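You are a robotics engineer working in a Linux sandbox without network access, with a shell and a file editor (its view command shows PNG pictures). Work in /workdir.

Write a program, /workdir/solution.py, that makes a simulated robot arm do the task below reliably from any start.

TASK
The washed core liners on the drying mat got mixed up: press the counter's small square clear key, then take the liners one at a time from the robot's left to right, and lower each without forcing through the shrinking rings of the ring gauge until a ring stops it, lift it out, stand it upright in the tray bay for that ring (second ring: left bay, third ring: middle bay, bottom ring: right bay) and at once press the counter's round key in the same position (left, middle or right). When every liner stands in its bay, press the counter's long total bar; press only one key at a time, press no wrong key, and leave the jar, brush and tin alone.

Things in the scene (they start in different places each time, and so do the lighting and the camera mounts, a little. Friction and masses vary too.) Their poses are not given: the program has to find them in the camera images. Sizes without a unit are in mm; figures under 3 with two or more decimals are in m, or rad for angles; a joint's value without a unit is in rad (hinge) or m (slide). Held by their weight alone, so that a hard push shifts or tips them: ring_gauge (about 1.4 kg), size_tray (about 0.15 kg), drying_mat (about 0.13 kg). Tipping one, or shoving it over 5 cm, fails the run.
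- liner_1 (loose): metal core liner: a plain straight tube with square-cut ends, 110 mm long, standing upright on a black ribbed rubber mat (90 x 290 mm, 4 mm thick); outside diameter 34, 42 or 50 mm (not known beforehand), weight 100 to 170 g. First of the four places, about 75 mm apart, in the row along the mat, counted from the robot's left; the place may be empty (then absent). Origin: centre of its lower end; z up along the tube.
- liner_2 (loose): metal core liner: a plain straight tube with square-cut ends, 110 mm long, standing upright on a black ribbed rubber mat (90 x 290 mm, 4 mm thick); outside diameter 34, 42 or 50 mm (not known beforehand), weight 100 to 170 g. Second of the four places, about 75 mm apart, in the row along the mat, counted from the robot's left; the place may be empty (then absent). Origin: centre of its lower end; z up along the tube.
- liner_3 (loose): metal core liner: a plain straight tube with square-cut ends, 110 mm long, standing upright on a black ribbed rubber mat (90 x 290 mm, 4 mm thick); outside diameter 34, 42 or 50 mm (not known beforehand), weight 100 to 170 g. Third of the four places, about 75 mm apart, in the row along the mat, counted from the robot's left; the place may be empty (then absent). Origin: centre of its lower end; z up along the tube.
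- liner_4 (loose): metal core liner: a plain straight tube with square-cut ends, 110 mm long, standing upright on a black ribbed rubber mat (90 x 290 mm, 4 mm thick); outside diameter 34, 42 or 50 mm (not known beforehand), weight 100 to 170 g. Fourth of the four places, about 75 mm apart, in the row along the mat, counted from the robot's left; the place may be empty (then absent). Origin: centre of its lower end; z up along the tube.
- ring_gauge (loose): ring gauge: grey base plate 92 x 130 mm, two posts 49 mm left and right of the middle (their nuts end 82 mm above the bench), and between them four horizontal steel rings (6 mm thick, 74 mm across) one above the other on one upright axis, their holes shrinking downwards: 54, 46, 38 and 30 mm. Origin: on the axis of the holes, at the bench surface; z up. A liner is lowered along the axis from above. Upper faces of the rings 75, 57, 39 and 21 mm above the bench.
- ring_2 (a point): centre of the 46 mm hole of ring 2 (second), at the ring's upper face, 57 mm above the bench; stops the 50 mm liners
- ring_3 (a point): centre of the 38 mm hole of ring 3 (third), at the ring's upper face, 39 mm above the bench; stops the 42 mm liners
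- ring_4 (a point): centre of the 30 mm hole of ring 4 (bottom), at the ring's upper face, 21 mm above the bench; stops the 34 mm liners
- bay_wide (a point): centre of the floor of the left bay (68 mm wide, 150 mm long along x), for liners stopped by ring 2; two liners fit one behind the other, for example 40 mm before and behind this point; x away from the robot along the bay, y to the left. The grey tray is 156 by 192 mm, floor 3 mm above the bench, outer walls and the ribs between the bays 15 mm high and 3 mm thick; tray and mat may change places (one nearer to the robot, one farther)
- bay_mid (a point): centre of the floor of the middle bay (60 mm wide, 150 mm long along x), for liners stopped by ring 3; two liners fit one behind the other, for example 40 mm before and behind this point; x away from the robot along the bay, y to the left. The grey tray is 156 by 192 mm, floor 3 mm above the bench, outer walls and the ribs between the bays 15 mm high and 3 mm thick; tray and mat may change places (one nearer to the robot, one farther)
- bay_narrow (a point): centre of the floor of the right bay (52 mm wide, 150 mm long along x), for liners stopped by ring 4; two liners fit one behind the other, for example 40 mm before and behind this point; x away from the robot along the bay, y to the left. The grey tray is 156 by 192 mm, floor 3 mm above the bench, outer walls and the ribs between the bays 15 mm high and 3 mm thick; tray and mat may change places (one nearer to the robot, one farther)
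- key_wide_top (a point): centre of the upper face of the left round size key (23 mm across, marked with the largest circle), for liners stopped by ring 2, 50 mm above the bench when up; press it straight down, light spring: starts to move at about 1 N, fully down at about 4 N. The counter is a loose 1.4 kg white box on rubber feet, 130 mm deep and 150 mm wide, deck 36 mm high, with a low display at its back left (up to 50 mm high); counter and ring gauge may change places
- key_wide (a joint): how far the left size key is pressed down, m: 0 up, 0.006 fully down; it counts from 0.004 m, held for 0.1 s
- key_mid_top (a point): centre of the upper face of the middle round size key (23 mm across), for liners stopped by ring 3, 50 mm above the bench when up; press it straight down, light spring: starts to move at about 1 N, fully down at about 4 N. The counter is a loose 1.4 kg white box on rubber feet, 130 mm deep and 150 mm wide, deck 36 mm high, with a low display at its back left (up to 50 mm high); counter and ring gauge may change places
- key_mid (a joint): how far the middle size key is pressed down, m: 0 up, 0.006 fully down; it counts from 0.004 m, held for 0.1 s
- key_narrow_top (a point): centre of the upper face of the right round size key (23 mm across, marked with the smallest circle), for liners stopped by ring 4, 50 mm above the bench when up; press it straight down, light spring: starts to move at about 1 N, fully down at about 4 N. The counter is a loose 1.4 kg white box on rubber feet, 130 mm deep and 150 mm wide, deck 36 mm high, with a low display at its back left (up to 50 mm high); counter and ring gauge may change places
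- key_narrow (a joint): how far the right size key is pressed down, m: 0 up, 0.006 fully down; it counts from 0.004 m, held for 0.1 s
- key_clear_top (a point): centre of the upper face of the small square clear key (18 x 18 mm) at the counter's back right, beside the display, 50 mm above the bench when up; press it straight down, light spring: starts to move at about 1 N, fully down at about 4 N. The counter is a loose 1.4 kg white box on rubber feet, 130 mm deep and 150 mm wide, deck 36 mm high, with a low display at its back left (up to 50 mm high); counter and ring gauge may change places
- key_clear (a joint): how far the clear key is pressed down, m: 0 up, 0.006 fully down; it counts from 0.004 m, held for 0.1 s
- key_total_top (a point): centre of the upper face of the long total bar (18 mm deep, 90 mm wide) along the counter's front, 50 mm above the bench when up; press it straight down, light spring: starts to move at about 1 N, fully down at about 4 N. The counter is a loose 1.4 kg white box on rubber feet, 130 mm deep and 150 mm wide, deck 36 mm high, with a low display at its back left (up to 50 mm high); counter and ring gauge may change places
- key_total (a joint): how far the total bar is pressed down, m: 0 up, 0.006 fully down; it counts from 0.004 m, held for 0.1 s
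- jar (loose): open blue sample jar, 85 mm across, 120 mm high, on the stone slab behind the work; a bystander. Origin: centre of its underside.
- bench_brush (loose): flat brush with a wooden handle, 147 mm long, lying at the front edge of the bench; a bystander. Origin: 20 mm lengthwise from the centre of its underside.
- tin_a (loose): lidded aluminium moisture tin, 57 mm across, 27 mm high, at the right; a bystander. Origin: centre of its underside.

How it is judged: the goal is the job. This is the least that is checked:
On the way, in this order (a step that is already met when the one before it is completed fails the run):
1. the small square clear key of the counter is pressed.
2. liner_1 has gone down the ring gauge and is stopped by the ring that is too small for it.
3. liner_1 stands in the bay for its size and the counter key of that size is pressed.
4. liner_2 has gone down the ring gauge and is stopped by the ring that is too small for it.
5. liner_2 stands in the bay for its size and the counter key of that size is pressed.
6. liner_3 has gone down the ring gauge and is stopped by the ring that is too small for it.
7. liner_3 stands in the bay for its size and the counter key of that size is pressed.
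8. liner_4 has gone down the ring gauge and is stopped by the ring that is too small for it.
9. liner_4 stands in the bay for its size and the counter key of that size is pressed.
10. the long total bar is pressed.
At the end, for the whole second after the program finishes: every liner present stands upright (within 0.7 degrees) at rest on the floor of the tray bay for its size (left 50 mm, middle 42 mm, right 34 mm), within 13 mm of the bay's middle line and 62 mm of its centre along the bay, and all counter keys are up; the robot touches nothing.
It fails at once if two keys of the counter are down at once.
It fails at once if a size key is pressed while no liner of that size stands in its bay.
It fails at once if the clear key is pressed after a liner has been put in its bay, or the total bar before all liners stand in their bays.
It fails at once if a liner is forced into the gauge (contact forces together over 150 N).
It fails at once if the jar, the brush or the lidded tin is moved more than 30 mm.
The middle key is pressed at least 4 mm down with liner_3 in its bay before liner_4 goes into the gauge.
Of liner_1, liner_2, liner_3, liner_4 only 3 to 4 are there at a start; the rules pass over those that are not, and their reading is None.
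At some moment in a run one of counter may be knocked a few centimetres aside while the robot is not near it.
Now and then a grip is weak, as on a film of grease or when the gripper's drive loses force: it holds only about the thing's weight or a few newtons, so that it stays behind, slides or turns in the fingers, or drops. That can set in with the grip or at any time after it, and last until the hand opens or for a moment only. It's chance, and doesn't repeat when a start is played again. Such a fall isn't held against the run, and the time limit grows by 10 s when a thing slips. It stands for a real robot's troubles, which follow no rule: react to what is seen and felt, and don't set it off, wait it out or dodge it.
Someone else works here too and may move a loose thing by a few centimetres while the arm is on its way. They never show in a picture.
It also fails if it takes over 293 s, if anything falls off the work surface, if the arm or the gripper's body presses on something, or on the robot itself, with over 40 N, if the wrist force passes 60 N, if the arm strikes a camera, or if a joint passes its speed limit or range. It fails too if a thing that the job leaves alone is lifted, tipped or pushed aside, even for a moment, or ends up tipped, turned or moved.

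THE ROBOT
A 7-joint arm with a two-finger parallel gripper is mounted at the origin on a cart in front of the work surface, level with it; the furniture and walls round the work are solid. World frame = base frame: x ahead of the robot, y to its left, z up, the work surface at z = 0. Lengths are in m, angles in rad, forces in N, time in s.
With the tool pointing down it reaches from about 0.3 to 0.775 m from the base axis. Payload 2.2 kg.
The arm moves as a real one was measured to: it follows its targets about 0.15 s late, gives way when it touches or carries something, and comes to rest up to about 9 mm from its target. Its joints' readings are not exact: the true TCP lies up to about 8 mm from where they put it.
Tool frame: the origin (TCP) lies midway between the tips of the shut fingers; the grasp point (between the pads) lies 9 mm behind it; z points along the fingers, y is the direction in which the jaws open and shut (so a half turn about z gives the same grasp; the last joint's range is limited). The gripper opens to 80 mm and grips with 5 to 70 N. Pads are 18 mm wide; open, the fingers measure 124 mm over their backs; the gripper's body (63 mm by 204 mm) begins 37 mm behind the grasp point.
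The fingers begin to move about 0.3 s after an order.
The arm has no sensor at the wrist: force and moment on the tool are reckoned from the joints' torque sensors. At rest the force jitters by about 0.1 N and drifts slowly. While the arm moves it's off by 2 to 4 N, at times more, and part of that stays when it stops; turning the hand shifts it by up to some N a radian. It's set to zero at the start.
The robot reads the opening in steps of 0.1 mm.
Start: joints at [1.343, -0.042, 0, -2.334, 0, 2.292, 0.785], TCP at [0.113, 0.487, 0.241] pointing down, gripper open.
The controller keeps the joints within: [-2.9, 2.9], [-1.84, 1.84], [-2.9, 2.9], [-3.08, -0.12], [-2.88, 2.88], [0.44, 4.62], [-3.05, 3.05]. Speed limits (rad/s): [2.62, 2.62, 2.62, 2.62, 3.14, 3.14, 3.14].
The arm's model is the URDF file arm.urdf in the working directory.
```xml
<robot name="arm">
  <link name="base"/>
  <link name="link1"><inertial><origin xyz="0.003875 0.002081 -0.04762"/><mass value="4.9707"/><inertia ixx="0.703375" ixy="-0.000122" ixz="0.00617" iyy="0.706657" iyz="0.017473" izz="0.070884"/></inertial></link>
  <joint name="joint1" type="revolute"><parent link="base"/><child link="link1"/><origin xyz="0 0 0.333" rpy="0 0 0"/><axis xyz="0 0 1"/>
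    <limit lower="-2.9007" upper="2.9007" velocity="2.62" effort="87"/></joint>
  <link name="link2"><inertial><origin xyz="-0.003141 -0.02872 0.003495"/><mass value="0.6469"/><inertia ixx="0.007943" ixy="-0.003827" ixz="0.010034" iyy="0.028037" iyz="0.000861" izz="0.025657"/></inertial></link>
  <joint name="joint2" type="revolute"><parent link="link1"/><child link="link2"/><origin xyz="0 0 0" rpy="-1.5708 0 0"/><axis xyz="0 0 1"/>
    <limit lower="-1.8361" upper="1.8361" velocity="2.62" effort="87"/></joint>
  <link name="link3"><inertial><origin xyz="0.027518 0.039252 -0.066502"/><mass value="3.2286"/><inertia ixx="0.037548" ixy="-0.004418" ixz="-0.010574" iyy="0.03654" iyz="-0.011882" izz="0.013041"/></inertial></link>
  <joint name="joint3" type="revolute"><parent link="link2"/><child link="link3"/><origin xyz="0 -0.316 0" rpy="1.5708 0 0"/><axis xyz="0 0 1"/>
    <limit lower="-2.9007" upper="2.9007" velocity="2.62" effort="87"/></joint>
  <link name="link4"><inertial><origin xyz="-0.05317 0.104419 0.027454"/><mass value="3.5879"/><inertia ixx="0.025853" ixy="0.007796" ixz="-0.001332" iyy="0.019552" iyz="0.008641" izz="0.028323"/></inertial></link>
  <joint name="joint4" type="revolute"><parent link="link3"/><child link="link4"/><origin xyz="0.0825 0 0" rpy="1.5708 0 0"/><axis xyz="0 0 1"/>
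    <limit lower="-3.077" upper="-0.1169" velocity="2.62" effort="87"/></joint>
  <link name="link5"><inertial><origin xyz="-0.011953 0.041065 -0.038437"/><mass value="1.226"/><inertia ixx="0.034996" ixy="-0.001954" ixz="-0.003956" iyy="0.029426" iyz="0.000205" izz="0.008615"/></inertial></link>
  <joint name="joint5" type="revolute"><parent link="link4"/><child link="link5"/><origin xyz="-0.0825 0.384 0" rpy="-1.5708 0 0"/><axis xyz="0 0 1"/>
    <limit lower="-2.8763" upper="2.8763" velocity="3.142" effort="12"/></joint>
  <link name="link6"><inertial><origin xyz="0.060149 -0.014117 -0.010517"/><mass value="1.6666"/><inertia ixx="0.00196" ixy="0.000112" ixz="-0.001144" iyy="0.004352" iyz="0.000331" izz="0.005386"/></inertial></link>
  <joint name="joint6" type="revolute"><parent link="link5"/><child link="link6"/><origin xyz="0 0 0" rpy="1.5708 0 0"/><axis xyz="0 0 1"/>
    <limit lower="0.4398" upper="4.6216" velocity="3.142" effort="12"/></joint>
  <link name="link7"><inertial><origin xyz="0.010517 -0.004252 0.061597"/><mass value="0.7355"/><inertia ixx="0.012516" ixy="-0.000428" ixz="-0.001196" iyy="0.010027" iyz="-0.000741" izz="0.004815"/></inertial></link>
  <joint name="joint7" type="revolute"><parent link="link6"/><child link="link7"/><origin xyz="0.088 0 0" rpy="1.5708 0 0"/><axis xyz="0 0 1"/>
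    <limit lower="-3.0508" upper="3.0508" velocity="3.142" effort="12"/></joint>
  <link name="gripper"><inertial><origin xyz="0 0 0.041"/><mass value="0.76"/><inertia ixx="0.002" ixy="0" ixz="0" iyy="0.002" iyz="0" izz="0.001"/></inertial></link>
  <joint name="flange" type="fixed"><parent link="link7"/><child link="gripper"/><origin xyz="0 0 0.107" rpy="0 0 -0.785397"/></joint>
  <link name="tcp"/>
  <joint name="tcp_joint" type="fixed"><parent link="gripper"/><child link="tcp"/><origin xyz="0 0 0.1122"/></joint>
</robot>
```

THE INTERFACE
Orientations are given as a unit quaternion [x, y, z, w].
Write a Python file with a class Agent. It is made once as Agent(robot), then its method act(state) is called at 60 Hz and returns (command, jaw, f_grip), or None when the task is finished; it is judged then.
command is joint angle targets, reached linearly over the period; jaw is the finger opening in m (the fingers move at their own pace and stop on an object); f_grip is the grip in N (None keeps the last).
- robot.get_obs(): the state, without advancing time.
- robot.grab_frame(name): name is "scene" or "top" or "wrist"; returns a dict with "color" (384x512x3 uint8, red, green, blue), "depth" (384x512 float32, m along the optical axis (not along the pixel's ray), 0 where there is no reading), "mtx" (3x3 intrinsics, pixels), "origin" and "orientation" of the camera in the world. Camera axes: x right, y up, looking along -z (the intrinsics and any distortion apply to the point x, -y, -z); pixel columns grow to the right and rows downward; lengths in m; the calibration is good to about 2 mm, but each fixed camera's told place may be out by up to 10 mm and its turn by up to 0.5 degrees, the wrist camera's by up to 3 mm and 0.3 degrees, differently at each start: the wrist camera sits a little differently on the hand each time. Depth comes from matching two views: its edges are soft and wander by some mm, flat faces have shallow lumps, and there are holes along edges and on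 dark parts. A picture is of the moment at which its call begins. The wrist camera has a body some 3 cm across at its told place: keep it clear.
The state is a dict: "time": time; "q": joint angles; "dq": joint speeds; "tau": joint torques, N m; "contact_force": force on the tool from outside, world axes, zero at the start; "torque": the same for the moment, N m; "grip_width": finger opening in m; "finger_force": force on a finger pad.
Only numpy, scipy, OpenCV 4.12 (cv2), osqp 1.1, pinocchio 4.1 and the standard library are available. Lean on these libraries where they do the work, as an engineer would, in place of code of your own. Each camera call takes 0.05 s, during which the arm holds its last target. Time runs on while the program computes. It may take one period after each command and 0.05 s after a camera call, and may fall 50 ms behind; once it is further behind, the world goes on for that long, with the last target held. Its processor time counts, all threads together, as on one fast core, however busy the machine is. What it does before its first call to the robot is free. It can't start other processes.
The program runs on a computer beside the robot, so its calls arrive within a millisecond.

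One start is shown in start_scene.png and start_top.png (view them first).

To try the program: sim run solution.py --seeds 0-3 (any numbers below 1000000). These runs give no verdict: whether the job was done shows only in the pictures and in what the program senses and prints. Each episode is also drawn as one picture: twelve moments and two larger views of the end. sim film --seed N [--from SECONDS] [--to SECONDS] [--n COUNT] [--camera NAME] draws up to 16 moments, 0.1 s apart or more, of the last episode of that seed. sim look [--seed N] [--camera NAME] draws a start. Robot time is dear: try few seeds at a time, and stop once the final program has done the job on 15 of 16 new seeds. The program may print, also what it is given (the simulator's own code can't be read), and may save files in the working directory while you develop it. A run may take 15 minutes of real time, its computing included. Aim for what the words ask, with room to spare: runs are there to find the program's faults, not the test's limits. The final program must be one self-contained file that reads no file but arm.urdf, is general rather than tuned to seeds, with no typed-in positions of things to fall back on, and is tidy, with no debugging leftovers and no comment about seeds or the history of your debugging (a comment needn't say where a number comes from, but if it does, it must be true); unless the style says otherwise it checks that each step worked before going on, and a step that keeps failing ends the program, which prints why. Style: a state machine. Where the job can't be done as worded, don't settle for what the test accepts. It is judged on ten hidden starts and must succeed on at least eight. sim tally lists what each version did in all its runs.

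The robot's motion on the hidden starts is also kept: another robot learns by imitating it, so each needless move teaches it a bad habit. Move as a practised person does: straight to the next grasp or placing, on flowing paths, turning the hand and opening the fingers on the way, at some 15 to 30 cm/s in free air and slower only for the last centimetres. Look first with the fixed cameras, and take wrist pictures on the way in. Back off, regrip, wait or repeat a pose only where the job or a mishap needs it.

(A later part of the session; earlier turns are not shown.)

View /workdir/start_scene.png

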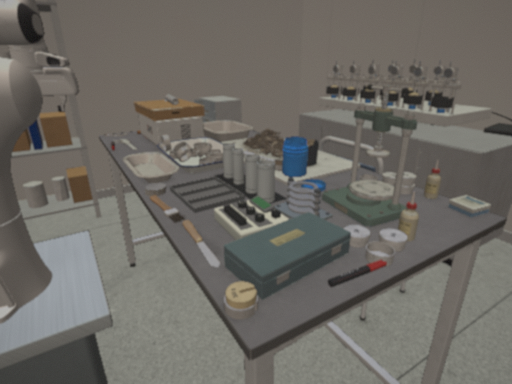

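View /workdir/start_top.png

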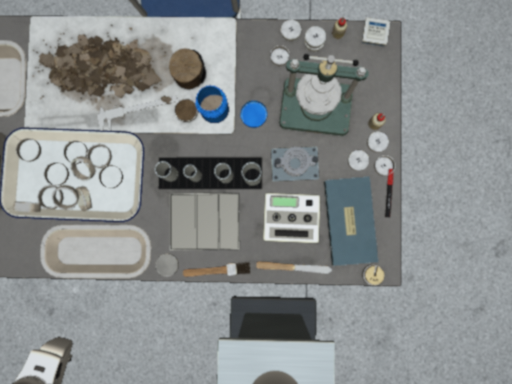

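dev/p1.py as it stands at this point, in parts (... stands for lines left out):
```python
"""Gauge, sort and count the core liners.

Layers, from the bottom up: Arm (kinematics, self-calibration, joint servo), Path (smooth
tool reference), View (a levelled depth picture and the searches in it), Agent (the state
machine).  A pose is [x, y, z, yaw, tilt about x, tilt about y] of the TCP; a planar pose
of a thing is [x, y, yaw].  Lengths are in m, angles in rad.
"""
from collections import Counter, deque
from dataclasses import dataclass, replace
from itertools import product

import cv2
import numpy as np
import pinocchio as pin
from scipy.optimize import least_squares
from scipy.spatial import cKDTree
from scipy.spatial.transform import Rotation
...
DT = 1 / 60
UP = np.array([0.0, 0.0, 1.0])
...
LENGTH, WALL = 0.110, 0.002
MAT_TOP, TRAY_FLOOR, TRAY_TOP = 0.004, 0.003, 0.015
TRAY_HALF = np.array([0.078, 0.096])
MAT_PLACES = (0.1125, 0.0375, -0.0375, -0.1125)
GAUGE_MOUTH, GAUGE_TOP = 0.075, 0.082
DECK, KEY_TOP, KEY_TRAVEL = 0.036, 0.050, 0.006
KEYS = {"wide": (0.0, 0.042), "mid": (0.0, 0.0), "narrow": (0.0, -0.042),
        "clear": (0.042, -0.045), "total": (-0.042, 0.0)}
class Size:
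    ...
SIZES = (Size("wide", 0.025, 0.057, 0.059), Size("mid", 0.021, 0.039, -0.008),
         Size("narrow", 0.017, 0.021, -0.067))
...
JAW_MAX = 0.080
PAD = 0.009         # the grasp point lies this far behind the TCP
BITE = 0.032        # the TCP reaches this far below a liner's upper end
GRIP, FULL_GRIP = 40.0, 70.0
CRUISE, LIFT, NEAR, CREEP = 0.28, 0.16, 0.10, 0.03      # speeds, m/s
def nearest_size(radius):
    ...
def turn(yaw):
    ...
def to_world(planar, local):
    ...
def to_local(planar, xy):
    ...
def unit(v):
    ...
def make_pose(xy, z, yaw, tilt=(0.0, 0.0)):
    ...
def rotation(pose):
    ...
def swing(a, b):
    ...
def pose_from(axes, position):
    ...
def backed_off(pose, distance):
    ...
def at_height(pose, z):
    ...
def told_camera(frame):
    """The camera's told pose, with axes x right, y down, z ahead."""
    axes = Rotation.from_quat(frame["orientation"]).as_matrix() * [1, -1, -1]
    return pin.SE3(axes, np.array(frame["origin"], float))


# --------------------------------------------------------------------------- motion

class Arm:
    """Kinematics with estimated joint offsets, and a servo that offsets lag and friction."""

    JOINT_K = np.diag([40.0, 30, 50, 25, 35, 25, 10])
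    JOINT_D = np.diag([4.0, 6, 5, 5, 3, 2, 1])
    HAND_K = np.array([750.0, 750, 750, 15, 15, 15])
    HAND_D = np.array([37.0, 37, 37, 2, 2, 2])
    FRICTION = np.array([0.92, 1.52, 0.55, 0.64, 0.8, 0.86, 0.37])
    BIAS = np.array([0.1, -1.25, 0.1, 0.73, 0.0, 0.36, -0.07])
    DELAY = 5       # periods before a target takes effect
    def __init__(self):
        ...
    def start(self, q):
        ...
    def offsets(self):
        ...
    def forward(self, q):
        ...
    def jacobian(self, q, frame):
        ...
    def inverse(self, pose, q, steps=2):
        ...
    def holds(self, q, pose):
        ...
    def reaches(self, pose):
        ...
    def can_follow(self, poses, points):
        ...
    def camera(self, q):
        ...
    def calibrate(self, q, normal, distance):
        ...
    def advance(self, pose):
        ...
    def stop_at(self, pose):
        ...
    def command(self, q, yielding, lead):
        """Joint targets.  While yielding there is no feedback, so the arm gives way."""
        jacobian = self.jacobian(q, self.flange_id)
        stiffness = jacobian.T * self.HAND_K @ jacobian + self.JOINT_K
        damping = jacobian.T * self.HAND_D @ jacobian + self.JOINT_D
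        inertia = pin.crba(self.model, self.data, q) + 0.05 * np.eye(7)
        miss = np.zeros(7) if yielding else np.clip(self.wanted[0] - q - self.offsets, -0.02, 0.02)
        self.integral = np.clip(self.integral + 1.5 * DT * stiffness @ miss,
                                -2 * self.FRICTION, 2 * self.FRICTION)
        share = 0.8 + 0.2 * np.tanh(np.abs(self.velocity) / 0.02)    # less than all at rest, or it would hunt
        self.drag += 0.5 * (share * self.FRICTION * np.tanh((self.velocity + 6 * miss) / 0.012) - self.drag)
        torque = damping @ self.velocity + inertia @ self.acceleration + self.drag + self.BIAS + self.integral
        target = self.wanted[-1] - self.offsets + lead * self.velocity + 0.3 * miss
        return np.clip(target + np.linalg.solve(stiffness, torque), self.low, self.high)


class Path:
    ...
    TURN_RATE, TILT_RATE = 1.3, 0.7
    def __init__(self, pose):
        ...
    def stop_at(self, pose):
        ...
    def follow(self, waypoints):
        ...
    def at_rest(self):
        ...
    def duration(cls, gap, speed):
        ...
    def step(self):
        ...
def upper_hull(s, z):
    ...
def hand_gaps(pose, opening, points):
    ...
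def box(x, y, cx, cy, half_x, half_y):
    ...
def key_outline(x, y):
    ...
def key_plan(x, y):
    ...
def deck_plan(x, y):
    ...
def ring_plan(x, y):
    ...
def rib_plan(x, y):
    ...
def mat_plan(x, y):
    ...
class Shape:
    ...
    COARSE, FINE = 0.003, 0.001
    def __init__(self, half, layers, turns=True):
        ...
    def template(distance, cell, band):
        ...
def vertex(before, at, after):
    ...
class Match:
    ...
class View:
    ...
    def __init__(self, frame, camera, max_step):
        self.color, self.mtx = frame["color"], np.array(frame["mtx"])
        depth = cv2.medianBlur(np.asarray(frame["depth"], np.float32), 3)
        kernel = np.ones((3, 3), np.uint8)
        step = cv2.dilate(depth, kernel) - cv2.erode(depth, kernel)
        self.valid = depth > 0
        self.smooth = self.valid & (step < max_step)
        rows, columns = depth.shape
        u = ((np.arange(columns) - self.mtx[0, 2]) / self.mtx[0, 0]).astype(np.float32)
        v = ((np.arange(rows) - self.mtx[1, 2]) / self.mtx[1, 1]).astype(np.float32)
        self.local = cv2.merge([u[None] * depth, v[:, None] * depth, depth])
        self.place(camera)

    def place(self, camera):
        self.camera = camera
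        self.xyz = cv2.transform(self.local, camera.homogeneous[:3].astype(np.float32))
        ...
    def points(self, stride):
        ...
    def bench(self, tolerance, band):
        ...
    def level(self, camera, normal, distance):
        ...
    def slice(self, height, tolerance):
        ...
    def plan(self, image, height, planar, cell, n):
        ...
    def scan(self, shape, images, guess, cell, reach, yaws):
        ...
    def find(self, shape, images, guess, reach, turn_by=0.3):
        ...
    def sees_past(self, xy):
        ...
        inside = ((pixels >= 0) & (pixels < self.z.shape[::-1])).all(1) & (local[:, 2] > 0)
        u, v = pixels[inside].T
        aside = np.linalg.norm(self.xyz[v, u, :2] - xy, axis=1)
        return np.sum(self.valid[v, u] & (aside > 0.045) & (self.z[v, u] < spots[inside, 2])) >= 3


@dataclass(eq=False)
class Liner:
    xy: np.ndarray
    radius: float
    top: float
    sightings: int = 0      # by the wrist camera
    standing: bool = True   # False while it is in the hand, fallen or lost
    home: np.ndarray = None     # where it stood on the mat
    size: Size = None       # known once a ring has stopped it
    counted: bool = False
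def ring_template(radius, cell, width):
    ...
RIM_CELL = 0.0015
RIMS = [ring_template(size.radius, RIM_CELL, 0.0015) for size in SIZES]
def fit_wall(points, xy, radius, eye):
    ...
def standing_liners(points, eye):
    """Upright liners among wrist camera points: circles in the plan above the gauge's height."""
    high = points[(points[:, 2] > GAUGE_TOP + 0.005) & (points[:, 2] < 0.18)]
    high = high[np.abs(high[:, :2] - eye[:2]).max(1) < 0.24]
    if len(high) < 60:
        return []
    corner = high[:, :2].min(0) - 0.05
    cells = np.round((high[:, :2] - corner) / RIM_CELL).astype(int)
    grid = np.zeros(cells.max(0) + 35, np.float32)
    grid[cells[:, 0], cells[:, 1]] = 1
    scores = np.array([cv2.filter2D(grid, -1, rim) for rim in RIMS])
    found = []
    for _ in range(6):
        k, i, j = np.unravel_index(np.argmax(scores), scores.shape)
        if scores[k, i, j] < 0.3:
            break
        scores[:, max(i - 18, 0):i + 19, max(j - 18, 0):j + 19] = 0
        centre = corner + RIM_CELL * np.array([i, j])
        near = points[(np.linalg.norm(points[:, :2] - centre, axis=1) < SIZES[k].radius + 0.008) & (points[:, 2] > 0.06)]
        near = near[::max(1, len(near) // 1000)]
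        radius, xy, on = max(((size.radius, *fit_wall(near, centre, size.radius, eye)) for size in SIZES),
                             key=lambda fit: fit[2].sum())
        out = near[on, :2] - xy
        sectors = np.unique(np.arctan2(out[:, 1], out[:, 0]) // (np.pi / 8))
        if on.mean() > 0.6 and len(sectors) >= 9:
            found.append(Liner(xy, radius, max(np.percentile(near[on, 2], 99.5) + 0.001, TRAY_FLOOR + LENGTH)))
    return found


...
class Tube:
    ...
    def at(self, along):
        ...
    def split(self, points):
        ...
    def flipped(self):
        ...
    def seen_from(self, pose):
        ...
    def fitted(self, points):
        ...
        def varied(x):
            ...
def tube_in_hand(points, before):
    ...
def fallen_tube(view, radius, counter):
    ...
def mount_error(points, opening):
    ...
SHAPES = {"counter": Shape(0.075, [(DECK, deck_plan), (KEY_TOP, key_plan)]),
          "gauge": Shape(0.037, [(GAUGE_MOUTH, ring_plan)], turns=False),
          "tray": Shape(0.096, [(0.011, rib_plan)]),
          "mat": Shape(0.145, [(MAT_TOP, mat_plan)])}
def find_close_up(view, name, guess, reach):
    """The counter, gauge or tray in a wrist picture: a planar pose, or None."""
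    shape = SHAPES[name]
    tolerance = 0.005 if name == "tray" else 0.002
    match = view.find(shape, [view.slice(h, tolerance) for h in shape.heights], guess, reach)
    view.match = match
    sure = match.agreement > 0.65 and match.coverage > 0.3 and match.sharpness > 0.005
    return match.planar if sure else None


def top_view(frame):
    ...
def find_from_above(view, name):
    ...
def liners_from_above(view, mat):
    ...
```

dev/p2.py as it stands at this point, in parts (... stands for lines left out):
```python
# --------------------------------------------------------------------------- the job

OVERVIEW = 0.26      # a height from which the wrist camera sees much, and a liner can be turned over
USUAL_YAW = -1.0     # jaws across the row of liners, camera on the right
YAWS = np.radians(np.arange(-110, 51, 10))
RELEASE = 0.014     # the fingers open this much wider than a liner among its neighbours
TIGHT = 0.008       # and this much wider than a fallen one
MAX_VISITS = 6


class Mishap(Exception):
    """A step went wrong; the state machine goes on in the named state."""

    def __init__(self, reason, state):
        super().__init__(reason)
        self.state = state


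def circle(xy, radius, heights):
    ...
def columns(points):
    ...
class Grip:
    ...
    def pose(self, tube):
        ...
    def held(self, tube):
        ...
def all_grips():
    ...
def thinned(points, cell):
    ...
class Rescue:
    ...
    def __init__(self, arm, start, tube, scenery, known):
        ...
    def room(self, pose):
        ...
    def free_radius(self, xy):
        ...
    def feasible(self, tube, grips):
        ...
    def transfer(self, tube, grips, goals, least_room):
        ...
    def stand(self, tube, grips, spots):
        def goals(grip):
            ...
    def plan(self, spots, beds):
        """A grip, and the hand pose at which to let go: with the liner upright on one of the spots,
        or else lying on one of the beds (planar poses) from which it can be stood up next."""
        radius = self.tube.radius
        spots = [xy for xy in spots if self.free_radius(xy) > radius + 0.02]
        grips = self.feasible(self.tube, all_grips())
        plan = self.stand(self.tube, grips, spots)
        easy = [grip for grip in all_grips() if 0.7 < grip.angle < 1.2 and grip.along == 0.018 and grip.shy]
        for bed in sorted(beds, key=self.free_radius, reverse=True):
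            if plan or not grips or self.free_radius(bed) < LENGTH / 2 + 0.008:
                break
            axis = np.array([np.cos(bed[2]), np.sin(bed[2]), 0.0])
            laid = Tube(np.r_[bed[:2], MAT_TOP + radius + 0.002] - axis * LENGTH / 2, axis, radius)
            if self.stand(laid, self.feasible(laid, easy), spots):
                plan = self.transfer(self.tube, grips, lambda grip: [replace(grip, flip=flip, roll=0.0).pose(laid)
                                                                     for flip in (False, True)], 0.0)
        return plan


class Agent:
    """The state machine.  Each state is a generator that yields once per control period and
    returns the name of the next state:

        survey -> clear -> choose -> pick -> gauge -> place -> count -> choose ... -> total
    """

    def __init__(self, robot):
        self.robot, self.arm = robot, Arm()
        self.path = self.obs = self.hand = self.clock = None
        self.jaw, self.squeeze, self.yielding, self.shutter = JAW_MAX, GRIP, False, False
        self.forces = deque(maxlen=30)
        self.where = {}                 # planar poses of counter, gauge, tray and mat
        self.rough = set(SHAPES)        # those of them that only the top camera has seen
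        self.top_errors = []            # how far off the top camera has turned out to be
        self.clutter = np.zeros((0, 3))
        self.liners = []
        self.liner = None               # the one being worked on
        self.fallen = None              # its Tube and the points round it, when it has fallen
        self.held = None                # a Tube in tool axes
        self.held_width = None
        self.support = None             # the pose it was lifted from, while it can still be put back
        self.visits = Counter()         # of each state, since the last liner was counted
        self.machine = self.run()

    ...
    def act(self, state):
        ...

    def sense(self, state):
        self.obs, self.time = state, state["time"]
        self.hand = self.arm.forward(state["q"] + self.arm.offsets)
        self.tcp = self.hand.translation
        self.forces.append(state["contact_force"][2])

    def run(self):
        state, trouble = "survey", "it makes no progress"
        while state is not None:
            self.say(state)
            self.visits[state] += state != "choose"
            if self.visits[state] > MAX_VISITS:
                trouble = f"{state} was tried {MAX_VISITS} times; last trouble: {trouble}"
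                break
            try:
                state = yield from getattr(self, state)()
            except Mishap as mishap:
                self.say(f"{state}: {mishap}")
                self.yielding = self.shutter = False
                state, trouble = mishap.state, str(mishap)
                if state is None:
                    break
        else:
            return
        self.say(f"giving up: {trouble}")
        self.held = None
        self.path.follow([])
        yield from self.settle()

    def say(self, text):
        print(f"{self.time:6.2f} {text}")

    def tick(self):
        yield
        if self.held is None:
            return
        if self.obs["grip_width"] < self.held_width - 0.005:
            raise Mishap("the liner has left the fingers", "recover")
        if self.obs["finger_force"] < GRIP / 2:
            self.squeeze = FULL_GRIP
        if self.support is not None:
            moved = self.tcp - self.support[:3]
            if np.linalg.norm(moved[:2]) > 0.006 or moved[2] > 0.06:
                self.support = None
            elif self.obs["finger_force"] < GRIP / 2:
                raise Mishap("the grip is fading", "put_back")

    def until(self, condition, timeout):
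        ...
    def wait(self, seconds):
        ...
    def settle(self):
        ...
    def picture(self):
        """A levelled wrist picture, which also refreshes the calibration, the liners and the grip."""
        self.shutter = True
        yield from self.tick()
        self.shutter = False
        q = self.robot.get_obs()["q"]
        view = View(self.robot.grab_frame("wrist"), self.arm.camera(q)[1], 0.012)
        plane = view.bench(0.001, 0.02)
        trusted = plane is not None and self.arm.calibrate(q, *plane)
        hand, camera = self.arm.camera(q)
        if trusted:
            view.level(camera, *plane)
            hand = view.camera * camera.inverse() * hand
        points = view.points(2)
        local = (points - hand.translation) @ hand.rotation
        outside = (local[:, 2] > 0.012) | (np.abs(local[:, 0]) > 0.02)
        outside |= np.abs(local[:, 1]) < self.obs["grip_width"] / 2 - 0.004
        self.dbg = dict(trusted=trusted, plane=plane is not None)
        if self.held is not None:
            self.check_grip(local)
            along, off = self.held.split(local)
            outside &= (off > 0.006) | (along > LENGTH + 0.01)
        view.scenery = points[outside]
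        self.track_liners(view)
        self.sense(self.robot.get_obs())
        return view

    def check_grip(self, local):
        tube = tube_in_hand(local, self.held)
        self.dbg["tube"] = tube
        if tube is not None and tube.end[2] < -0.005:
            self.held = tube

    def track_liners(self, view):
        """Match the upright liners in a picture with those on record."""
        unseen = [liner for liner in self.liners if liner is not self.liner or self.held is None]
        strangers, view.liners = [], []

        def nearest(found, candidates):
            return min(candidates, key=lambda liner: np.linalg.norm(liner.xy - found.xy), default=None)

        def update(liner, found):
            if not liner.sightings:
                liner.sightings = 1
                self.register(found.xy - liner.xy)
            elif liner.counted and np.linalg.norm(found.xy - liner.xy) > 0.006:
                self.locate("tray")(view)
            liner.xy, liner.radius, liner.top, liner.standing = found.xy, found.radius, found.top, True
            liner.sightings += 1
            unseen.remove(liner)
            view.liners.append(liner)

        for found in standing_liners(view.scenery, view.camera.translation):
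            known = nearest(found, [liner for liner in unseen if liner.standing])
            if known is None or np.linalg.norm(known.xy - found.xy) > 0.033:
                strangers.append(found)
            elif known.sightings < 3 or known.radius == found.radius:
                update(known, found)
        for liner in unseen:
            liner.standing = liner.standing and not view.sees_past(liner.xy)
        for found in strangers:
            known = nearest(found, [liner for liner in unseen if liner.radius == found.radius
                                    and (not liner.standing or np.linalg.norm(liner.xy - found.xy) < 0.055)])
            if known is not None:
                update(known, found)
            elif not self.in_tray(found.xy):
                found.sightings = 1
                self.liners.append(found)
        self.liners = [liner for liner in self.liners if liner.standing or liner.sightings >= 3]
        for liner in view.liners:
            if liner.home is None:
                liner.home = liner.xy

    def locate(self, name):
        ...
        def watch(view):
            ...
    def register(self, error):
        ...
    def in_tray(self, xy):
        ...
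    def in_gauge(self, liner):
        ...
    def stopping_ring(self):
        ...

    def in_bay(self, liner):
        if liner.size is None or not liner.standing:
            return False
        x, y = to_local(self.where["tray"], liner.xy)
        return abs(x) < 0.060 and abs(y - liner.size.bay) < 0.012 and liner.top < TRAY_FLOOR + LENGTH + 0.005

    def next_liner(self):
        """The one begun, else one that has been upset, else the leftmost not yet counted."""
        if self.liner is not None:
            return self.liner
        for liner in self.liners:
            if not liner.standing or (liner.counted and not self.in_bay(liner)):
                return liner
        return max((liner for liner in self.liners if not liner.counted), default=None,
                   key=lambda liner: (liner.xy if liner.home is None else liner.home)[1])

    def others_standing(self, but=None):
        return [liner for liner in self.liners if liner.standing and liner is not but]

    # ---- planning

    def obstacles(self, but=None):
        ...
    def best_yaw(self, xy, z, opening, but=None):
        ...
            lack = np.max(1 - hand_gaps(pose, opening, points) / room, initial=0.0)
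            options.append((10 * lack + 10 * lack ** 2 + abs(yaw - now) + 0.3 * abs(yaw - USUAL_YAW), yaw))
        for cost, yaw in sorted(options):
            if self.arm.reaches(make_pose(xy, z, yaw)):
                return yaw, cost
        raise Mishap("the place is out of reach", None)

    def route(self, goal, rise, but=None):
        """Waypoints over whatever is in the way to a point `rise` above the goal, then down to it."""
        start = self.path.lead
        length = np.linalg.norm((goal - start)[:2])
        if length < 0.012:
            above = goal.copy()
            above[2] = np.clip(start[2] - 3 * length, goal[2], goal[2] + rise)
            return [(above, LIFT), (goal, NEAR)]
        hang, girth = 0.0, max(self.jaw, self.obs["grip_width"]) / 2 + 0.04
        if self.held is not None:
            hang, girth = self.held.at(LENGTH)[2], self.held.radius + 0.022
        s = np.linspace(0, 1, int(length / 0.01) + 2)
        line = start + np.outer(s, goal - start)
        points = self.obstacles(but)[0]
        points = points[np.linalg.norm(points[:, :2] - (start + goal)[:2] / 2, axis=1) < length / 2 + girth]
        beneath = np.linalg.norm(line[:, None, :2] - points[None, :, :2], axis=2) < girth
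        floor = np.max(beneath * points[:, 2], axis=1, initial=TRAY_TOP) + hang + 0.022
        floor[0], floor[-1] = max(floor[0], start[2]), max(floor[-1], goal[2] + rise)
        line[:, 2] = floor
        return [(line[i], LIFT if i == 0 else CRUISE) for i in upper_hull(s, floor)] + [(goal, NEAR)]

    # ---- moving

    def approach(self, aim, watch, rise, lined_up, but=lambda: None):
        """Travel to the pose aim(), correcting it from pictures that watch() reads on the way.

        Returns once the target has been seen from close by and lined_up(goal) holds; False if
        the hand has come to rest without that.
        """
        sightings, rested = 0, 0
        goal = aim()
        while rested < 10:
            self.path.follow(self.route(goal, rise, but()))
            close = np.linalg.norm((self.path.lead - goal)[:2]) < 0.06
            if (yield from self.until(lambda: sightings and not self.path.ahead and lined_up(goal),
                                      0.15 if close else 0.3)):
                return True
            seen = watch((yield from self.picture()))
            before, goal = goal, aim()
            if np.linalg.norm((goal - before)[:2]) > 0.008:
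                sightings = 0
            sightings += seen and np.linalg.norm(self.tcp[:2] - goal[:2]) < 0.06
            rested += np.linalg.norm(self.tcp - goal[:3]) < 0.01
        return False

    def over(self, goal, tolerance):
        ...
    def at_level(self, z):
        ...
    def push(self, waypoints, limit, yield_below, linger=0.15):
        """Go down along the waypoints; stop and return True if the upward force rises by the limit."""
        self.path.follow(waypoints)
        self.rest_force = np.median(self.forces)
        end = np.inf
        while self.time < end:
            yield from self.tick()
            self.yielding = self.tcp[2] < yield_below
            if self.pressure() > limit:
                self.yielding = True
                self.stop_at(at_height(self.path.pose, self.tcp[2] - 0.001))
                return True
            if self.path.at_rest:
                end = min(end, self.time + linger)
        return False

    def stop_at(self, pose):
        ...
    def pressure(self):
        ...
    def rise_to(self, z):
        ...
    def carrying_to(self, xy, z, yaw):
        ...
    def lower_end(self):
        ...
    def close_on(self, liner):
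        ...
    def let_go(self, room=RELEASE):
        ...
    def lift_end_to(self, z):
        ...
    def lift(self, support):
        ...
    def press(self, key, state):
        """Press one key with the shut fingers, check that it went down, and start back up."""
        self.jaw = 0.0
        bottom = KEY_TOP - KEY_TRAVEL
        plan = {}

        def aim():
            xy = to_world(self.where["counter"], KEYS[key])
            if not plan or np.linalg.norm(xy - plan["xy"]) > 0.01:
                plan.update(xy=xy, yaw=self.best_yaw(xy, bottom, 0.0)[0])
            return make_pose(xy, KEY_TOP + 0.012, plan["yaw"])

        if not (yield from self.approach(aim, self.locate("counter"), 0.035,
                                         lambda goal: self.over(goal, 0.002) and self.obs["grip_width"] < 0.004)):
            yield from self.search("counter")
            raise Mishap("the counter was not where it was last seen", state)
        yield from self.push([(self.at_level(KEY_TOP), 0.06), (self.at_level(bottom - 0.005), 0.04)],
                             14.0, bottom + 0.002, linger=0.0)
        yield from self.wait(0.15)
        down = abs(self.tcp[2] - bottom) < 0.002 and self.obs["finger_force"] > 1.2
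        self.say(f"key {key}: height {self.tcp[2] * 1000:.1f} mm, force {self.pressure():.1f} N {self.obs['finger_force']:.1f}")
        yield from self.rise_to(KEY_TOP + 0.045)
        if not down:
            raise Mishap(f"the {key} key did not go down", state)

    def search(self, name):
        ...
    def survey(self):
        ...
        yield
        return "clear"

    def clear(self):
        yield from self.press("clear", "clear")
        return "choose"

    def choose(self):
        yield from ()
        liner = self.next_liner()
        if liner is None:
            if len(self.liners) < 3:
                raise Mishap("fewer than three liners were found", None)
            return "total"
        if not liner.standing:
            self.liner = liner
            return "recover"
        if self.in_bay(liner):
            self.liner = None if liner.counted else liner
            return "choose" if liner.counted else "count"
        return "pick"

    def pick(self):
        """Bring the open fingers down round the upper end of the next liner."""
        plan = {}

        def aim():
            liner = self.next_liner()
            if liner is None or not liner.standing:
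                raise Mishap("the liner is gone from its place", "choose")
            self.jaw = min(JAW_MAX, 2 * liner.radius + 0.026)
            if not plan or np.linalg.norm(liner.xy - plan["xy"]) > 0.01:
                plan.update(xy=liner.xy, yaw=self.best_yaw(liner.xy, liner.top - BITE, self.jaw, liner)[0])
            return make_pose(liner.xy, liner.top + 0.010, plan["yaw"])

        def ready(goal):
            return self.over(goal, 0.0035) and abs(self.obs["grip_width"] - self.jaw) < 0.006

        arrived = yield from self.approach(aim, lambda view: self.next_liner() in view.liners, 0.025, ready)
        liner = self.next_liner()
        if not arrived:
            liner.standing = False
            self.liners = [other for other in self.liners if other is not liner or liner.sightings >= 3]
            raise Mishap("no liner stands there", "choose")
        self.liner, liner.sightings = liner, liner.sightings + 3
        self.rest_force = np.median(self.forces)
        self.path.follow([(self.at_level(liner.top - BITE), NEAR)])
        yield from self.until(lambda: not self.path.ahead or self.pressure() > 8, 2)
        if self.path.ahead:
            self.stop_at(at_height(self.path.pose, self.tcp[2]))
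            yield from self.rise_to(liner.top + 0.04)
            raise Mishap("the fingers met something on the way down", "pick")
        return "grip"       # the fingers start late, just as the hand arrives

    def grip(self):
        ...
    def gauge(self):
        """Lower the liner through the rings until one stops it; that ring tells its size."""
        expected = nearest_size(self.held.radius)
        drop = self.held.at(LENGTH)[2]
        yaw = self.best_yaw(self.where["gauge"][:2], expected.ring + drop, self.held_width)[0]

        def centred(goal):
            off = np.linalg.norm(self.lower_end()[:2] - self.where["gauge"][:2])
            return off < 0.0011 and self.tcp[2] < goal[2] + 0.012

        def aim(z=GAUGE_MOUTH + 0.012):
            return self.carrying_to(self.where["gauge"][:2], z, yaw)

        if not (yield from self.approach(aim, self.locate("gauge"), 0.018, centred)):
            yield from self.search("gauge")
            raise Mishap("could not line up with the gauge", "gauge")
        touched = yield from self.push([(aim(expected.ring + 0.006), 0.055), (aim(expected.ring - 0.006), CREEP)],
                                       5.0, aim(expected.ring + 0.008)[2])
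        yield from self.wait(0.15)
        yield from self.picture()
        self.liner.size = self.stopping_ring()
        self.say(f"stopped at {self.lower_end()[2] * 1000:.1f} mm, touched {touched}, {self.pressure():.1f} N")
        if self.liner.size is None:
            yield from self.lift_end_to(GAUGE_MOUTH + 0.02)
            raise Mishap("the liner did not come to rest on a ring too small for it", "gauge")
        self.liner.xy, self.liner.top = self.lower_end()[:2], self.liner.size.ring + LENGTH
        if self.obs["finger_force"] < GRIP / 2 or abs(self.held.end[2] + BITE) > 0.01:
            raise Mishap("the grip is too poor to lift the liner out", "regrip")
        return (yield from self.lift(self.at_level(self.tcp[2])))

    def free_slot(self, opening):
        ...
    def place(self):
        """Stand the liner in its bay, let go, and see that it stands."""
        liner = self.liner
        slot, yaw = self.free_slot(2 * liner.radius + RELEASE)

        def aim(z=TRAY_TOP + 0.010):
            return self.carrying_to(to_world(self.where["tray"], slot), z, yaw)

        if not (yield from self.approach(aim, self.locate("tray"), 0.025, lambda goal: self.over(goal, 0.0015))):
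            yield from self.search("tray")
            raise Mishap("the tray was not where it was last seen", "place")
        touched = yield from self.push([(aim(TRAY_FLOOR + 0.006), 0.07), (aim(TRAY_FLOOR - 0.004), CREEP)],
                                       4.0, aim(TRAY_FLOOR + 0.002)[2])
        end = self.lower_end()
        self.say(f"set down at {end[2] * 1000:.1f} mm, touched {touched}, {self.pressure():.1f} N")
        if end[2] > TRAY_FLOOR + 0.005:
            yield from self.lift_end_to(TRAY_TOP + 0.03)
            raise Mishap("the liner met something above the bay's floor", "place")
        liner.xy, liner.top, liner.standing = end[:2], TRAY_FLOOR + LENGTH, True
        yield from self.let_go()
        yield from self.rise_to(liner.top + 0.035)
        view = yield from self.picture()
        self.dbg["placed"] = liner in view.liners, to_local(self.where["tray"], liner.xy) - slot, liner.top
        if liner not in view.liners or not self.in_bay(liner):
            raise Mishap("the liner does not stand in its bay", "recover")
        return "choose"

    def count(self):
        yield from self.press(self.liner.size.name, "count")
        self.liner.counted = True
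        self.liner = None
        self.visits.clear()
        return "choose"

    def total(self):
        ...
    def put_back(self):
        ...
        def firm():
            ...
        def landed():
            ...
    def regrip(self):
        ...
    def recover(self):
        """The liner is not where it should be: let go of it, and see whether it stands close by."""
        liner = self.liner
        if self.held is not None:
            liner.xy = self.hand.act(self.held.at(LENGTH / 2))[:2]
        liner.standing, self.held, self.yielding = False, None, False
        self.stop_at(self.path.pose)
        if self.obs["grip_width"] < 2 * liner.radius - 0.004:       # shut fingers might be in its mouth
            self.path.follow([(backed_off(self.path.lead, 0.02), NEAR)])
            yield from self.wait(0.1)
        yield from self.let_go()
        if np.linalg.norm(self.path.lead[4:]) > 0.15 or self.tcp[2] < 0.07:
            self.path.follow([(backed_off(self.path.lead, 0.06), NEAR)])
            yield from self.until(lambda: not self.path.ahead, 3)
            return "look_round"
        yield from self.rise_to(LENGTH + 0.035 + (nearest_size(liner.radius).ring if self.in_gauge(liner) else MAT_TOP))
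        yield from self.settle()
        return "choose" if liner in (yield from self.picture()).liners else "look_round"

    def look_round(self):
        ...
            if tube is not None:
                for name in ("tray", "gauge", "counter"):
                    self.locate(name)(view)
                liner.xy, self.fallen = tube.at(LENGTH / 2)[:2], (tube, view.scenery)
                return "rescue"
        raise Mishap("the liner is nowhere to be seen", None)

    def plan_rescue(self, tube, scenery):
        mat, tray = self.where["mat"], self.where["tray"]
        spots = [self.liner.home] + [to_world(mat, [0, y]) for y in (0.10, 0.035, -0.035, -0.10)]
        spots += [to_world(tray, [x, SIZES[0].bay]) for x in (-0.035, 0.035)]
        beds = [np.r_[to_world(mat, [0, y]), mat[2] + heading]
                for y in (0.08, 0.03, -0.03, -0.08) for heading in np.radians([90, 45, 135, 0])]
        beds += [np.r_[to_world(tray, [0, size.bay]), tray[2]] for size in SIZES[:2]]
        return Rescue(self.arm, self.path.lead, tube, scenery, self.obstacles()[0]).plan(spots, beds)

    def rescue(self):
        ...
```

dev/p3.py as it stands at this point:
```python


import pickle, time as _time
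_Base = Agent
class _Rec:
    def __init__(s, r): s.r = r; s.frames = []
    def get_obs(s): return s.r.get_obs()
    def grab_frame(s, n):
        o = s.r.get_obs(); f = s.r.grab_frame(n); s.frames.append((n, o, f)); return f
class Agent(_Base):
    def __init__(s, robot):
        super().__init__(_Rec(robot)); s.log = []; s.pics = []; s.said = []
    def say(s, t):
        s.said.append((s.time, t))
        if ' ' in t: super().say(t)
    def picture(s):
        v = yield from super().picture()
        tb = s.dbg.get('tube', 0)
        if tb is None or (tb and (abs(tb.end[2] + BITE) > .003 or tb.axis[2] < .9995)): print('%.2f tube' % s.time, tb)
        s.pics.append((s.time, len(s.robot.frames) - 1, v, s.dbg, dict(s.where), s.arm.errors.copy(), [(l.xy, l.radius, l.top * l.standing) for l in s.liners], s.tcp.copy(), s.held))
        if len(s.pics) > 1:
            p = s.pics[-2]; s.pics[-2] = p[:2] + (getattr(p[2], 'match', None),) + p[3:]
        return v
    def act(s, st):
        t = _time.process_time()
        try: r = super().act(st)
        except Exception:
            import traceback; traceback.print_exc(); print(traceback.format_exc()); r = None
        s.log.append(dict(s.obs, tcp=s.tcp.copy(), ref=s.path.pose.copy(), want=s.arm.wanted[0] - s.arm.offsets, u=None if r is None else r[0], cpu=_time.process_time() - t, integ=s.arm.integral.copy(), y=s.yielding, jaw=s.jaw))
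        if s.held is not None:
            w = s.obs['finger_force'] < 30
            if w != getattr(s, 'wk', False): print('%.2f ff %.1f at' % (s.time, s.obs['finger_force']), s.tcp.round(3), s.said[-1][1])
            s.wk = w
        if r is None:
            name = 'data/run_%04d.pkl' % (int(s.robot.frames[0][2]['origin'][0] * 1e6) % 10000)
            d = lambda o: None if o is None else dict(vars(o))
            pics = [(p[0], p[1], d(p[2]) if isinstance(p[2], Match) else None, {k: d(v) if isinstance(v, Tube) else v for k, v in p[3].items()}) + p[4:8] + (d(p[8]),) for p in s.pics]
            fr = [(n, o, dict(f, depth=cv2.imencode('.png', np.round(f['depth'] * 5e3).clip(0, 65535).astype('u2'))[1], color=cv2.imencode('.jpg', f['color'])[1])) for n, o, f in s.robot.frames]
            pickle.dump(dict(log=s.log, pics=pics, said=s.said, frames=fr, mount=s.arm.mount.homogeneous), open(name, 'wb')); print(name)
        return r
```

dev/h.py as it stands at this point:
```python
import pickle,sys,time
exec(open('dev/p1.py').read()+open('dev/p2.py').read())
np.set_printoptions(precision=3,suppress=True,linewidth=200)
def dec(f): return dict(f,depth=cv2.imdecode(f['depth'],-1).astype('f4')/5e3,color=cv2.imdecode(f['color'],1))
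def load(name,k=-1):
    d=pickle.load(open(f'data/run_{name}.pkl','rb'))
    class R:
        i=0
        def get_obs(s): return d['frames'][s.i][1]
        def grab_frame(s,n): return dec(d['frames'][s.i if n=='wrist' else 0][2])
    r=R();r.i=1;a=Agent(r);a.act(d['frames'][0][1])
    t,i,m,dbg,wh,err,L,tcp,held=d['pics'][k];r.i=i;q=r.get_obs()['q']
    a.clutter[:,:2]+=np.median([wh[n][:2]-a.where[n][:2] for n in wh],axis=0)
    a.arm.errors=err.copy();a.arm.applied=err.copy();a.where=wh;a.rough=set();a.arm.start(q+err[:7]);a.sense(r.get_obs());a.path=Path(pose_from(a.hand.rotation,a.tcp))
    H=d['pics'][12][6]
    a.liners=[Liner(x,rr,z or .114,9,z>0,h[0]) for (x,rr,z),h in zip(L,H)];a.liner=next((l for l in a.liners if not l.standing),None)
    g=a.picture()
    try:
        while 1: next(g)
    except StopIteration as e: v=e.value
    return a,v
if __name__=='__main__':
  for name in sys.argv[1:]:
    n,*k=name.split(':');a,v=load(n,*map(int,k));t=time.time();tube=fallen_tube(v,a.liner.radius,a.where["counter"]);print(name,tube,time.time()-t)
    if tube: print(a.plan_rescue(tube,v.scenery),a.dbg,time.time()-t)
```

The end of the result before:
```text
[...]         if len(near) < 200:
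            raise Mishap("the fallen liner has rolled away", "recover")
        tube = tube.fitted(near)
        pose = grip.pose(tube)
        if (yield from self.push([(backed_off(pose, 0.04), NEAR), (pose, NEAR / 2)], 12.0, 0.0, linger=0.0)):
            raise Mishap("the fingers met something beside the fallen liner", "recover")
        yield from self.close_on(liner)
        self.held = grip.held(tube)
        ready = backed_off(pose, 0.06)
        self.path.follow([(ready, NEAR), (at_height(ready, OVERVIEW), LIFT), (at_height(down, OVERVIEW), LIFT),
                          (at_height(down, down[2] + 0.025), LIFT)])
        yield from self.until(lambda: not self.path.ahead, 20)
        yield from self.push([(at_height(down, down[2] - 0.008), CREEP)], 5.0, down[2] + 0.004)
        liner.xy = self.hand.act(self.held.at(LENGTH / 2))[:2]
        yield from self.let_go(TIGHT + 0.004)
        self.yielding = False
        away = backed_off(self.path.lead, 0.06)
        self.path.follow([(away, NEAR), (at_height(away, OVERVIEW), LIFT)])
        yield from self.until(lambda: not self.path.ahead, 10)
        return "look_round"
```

```bash
cd /workdir; python - <<'E'
import re
def rep(a,b):
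    global p
    assert p.count(a)==1,(a,p.count(a));p=p.replace(a,b)
p=open('dev/p1.py').read()
rep("    view.match = match\n","")
rep("        self.place(camera)\n\n    def place","        self.place(camera)\n        self.scenery = None     # the points that are neither hand nor held liner\n        self.liners = []        # the liners on record that it shows standing\n\n    def place")
rep("""Layers, from the bottom up: Arm (kinematics, self-calibration, joint servo), Path (smooth
tool reference), View (a levelled depth picture and the searches in it), Agent (the state
machine).  A pose is""","""Layers, from the bottom up: Arm (kinematics, self-calibration, joint servo), Path (smooth
tool reference), View (a levelled depth picture and the searches in it), Rescue (plans for
a fallen liner), Agent (the state machine).

A pose is""")
rep("of the TCP; a planar pose\nof a thing is [x, y, yaw].  Lengths","of the TCP; a planar pose of a thing\nis [x, y, yaw].  Lengths")
rep("    JOINT_K = np","    # How the arm answers its targets: springs and dampers at the joints and at the flange,\n    # dry friction and a steady torque bias per joint, and a delay.\n    JOINT_K = np")
rep("KEYS = {","# Key centres in the counter's own axes\nKEYS = {")
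rep("        self.drag +=","        self.drag +=")
rep("        share = 0.8 + 0.2 * np.tanh(np.abs(self.velocity) / 0.02)    # less than all at rest, or it would hunt\n","        # At rest only part of the friction is offset, or the joint would hunt.\n        share = 0.8 + 0.2 * np.tanh(np.abs(self.velocity) / 0.02)\n")
rep("""        near = points[(np.linalg.norm(points[:, :2] - centre, axis=1) < SIZES[k].radius + 0.008) & (points[:, 2] > 0.06)]
""","""        near = points[np.linalg.norm(points[:, :2] - centre, axis=1) < SIZES[k].radius + 0.008]
        near = near[near[:, 2] > 0.06]
""")
rep("class Liner:\n",'class Liner:\n    """What is known of one liner."""\n')
open('dev/p1.py','w').write(p)
p=open('dev/p2.py').read()
p=re.sub(r" +self\.dbg.*\n","",p)
rep('''        survey -> clear -> choose -> pick -> gauge -> place -> count -> choose ... -> total
''','''        survey -> clear -> choose -> pick -> grip -> gauge -> place -> choose -> count
               -> choose ... -> total

    A step that goes wrong raises a Mishap, which names the state to go on in:

        weak grip:    put_back -> regrip -> grip
        lost liner:   recover -> look_round -> rescue -> look_round -> choose
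''')
rep("self.path = self.obs = self.hand = self.clock = None","self.path = self.obs = self.time = self.clock = self.hand = self.tcp = None")
rep("        self.forces = deque(maxlen=30)\n","        self.forces, self.rest_force = deque(maxlen=30), 0.0\n")
rep("        self.clutter = np.zeros((0, 3))\n","        self.clutter = np.zeros((0, 3))     # points on everything else on the bench\n")
i=p.index("    def run(self)");j=p.index("    def say(")
p=p[:i]+'''    def run(self):
        state, trouble = "survey", "no progress"
        while state is not None:
            self.visits[state] += 1
            if self.visits[state] > MAX_VISITS and state != "choose":
                trouble = f"{state} was tried {MAX_VISITS} times ({trouble})"
                break
            try:
                state = yield from getattr(self, state)()
                if state is None:
                    return
            except Mishap as mishap:
                self.say(f"{state}: {mishap}")
                self.yielding = self.shutter = False
                state, trouble = mishap.state, str(mishap)
        self.say(f"giving up: {trouble}")
        self.held = None
        self.path.follow([])
        yield from self.settle()

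'''+p[j:]
rep("MAX_VISITS = 6","MAX_VISITS = 8")
rep('''the state machine goes on in the named state."""''','''the state machine goes on in the named state, or ends if that is None."""''')
rep('''    def tick(self):
''','''    def tick(self):
        """Let one period pass, watching the grip on the held liner."""
''')
rep('''            self.check_grip(local)
''','''            tube = tube_in_hand(local, self.held)
            if tube is not None and tube.end[2] < -0.005:
                self.held = tube
''')
i=p.index("    def check_grip(");j=p.index("    def track_liners(");p=p[:i]+p[j:]
rep("        strangers, view.liners = [], []\n","        strangers = []\n")
i=p.index("    def next_liner(");j=p.index("    def others_standing(")
p=p[:i]+'''    def next_liner(self):
        """The leftmost liner not yet counted; but before that is begun, any that has been upset."""
        due = max((liner for liner in self.liners if not liner.counted), default=None,
                  key=lambda liner: (liner.xy if liner.home is None else liner.home)[1])
        if due is not None and due.size is not None:
            return due
        return next((liner for liner in self.liners
                     if not liner.standing or (liner.counted and not self.in_bay(liner))), due)

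'''+p[j:]
rep("def route(self, goal, rise, but=None):","def route(self, goal, rise):")
rep("points = self.obstacles(but)[0]\n        points = points[np","points = self.obstacles()[0]\n        points = points[np")
rep(", lined_up, but=lambda: None):",", lined_up):")
rep("self.route(goal, rise, but())","self.route(goal, rise)")
rep("rested += np.linalg.norm(self.tcp - goal[:3]) < 0.01","rested += not self.path.ahead")
rep("while rested < 10","while rested < 12")
p=re.sub(r' +self\.say\(f"(grip |key \{key|stopped at|set down|plan ).*\n',"",p)
rep('''            raise Mishap(f"the {key} key did not go down", state)
''','''            raise Mishap(f"the {key} key did not go down", state)
        self.say(f"pressed the {key} key")
''')
rep('''        touched = yield from self.push([(aim(expected.ring + 0.006), 0.055), (aim(expected.ring - 0.006), CREEP)],
                                       5.0, aim(expected.ring + 0.008)[2])''','''        yield from self.push([(aim(expected.ring + 0.006), 0.055), (aim(expected.ring - 0.006), CREEP)],
                             5.0, aim(expected.ring + 0.008)[2])''')
rep('''        touched = yield from self.push([(aim(TRAY_FLOOR + 0.006), 0.07), (aim(TRAY_FLOOR - 0.004), CREEP)],
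                                       4.0, aim(TRAY_FLOOR + 0.002)[2])''','''        yield from self.push([(aim(TRAY_FLOOR + 0.006), 0.07), (aim(TRAY_FLOOR - 0.004), CREEP)],
                             4.0, aim(TRAY_FLOOR + 0.002)[2])''')
rep('''        self.liner.xy, self.liner.top = self.lower_end()''','''        self.say(f"a ring stopped the liner at {self.lower_end()[2] * 1000:.0f} mm: {self.liner.size.name}")
        self.liner.xy, self.liner.top = self.lower_end()''')
rep('''            raise Mishap("the liner does not stand in its bay", "recover")
''','''            raise Mishap("the liner does not stand in its bay", "recover")
        off = to_local(self.where["tray"], liner.xy)[1] - liner.size.bay
        self.say(f"it stands in the {liner.size.name} bay, {abs(off) * 1000:.0f} mm from the middle line")
''')
i=p.index("    def choose(");j=p.index("    def pick(")
p=p[:i]+'''    def choose(self):
        """Decide from the records what comes next."""
        yield from self.tick()
        self.liner = self.next_liner()
        if self.liner is None:
            if len(self.liners) < 3:
                raise Mishap("fewer than three liners were found", None)
            return "total"
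        if not self.liner.standing:
            return "look_round"
        return "count" if self.in_bay(self.liner) else "pick"

'''+p[j:]
rep("""        self.liner.counted = True
        self.liner = None
""","""        self.liner.counted = True
""")
rep('''        yield from self.rise_to(LENGTH + 0.035 + (nearest_size(liner.radius).ring if self.in_gauge(liner) else MAT_TOP))
''','''        base = nearest_size(liner.radius).ring if self.in_gauge(liner) else MAT_TOP
        yield from self.rise_to(base + LENGTH + 0.035)
''')
rep('''        if not arrived:
            liner.standing = False''','''        if not arrived:
            liner.standing = False''')
rep('''    def plan_rescue(self, tube, scenery):
''','''    def plan_rescue(self, tube, scenery):
        """Offer the planner the places on the mat and in the tray."""
''')
rep('''        """Go down along the waypoints; stop and return True if the upward force rises by the limit."""''','''        """Go down along the waypoints, giving way below a height; stop and return True if the upward
        force rises by the limit."""''')
open('dev/p2.py','w').write(p)
p=open('dev/p3.py').read()
i=p.index("    def say(s");j=p.index("    def act(s")
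p=p[:i]+'''    def picture(s):
        v = yield from super().picture()
        s.pics.append((s.time, len(s.robot.frames) - 1, None, dict(trusted=True), dict(s.where), s.arm.errors.copy(), [(l.xy, l.radius, l.top * l.standing) for l in s.liners], s.tcp.copy(), s.held))
        return v
'''+p[j:]+'''
def _wrap(n):
    def f(s):
        s.said.append((s.time, n))
        if n in ('rescue', 'look_round', 'regrip'): print('%.2f' % s.time, n)
        return (yield from getattr(_Base, n)(s))
    setattr(Agent, n, f)
for _n in 'survey clear choose pick grip gauge place count total put_back regrip recover look_round rescue'.split(): _wrap(_n)
'''
open('dev/p3.py','w').write(p)
E
cat dev/p1.py dev/p2.py > solution.py; wc -l solution.py; awk 'length>120' solution.py; python -m pyflakes solution.py 2>&1 | head; grep -n "dbg\|self.say" solution.py
cat > dev/h7.py <<'E'
import glob
src=open('dev/h.py').read().split("if __name__")[0].replace("exec(open('dev/p1.py').read()+","exec(open('dev/p1.py').read().replace('        if scores[k, i, j] > 0.08:','        S.append(round(float(scores.max()),3))\\n        if scores[k, i, j] > 0.08:')+");exec(src)
for fn in sorted(glob.glob('data/run_*.pkl')):
    d=pickle.load(open(fn,'rb'));f=d['frames'][0][2]
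    if f['depth'].dtype!='u1': continue
    v=top_view(dec(f));M={n:find_from_above(v,n) for n in SHAPES};S=[];liners_from_above(v,M['mat'].planar)
    print(fn[-8:-4],S,' '.join('%s %.2f'%(n,m.agreement) for n,m in M.items()),np.degrees([M['counter'].planar[2],M['tray'].planar[2]]).round())
E
python dev/h7.py
```

```text
1591 solution.py
963:                self.say(f"{state}: {mishap}")
966:        self.say(f"giving up: {trouble}")
1301:        self.say(f"pressed the {key} key")
1418:        self.say(f"a ring stopped the liner at {self.lower_end()[2] * 1000:.0f} mm: {self.liner.size.name}")
1464:        self.say(f"it stands in the {liner.size.name} bay, {abs(off) * 1000:.0f} mm from the middle line")
1476:        self.say("finished; counted " + ", ".join(liner.size.name for liner in self.liners))
0738 [0.165, 0.192, 0.209, 0.035] counter 0.71 gauge 0.75 tray 0.42 mat 0.90 [ 7. -3.]
1394 [0.138, 0.186, 0.181, 0.224] counter 0.74 gauge 0.87 tray 0.58 mat 0.91 [ 0. -2.]
1503 [0.127, 0.012, 0.154, 0.13] counter 0.74 gauge 0.69 tray 0.38 mat 0.88 [-5. -2.]
2338 [0.166, 0.208, 0.017, 0.24] counter 0.62 gauge 0.84 tray 0.58 mat 0.95 [1. 1.]
2597 [0.03, 0.169, 0.201, 0.213] counter 0.80 gauge 0.74 tray 0.51 mat 0.96 [-4.  1.]
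2675 [0.022, 0.123, 0.132, 0.146] counter 0.91 gauge 0.74 tray 0.32 mat 0.85 [-2. -3.]
3204 [0.178, 0.226, 0.221, 0.202] counter 0.58 gauge 0.57 tray 0.61 mat 0.86 [ 5. -3.]
4743 [0.028, 0.201, 0.185, 0.216] counter 0.87 gauge 0.75 tray 0.28 mat 0.99 [-3.  2.]
5087 [0.135, 0.187, 0.155, 0.143] counter 0.67 gauge 0.79 tray 0.61 mat 0.85 [ 1. -1.]
5383 [0.167, 0.226, 0.197, 0.041] counter 0.94 gauge 0.46 tray 0.36 mat 0.96 [-2. -1.]
5456 [0.148, 0.013, 0.156, 0.196] counter 0.58 gauge 0.70 tray 0.55 mat 0.96 [ 3. -3.]
5539 [0.16, 0.017, 0.206, 0.2] counter 0.89 gauge 0.72 tray 0.29 mat 0.89 [-4.  1.]
5878 [0.133, 0.195, 0.204, 0.233] counter 0.61 gauge 0.75 tray 0.63 mat 0.96 [-4.  2.]
7750 [0.175, 0.216, 0.231, 0.248] counter 0.80 gauge 0.69 tray 0.48 mat 0.96 [ 9. -1.]
7812 [0.135, 0.191, 0.154, 0.19] counter 0.61 gauge 0.77 tray 0.55 mat 0.91 [ 7. -2.]
8033 [0.137, 0.193, 0.183, 0.196] counter 0.62 gauge 0.66 tray 0.62 mat 0.93 [-7.  3.]
9634 [0.114, 0.01, 0.147, 0.113] counter 0.61 gauge 0.53 tray 0.58 mat 0.75 [-6. -3.]
9750 [0.165, 0.227, 0.217, 0.258] counter 0.69 gauge 0.57 tray 0.55 mat 0.92 [ 1. -1.]
9994 [0.142, 0.222, 0.015, 0.152] counter 0.74 gauge 0.69 tray 0.55 mat 0.92 [ 2. -1.]
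```

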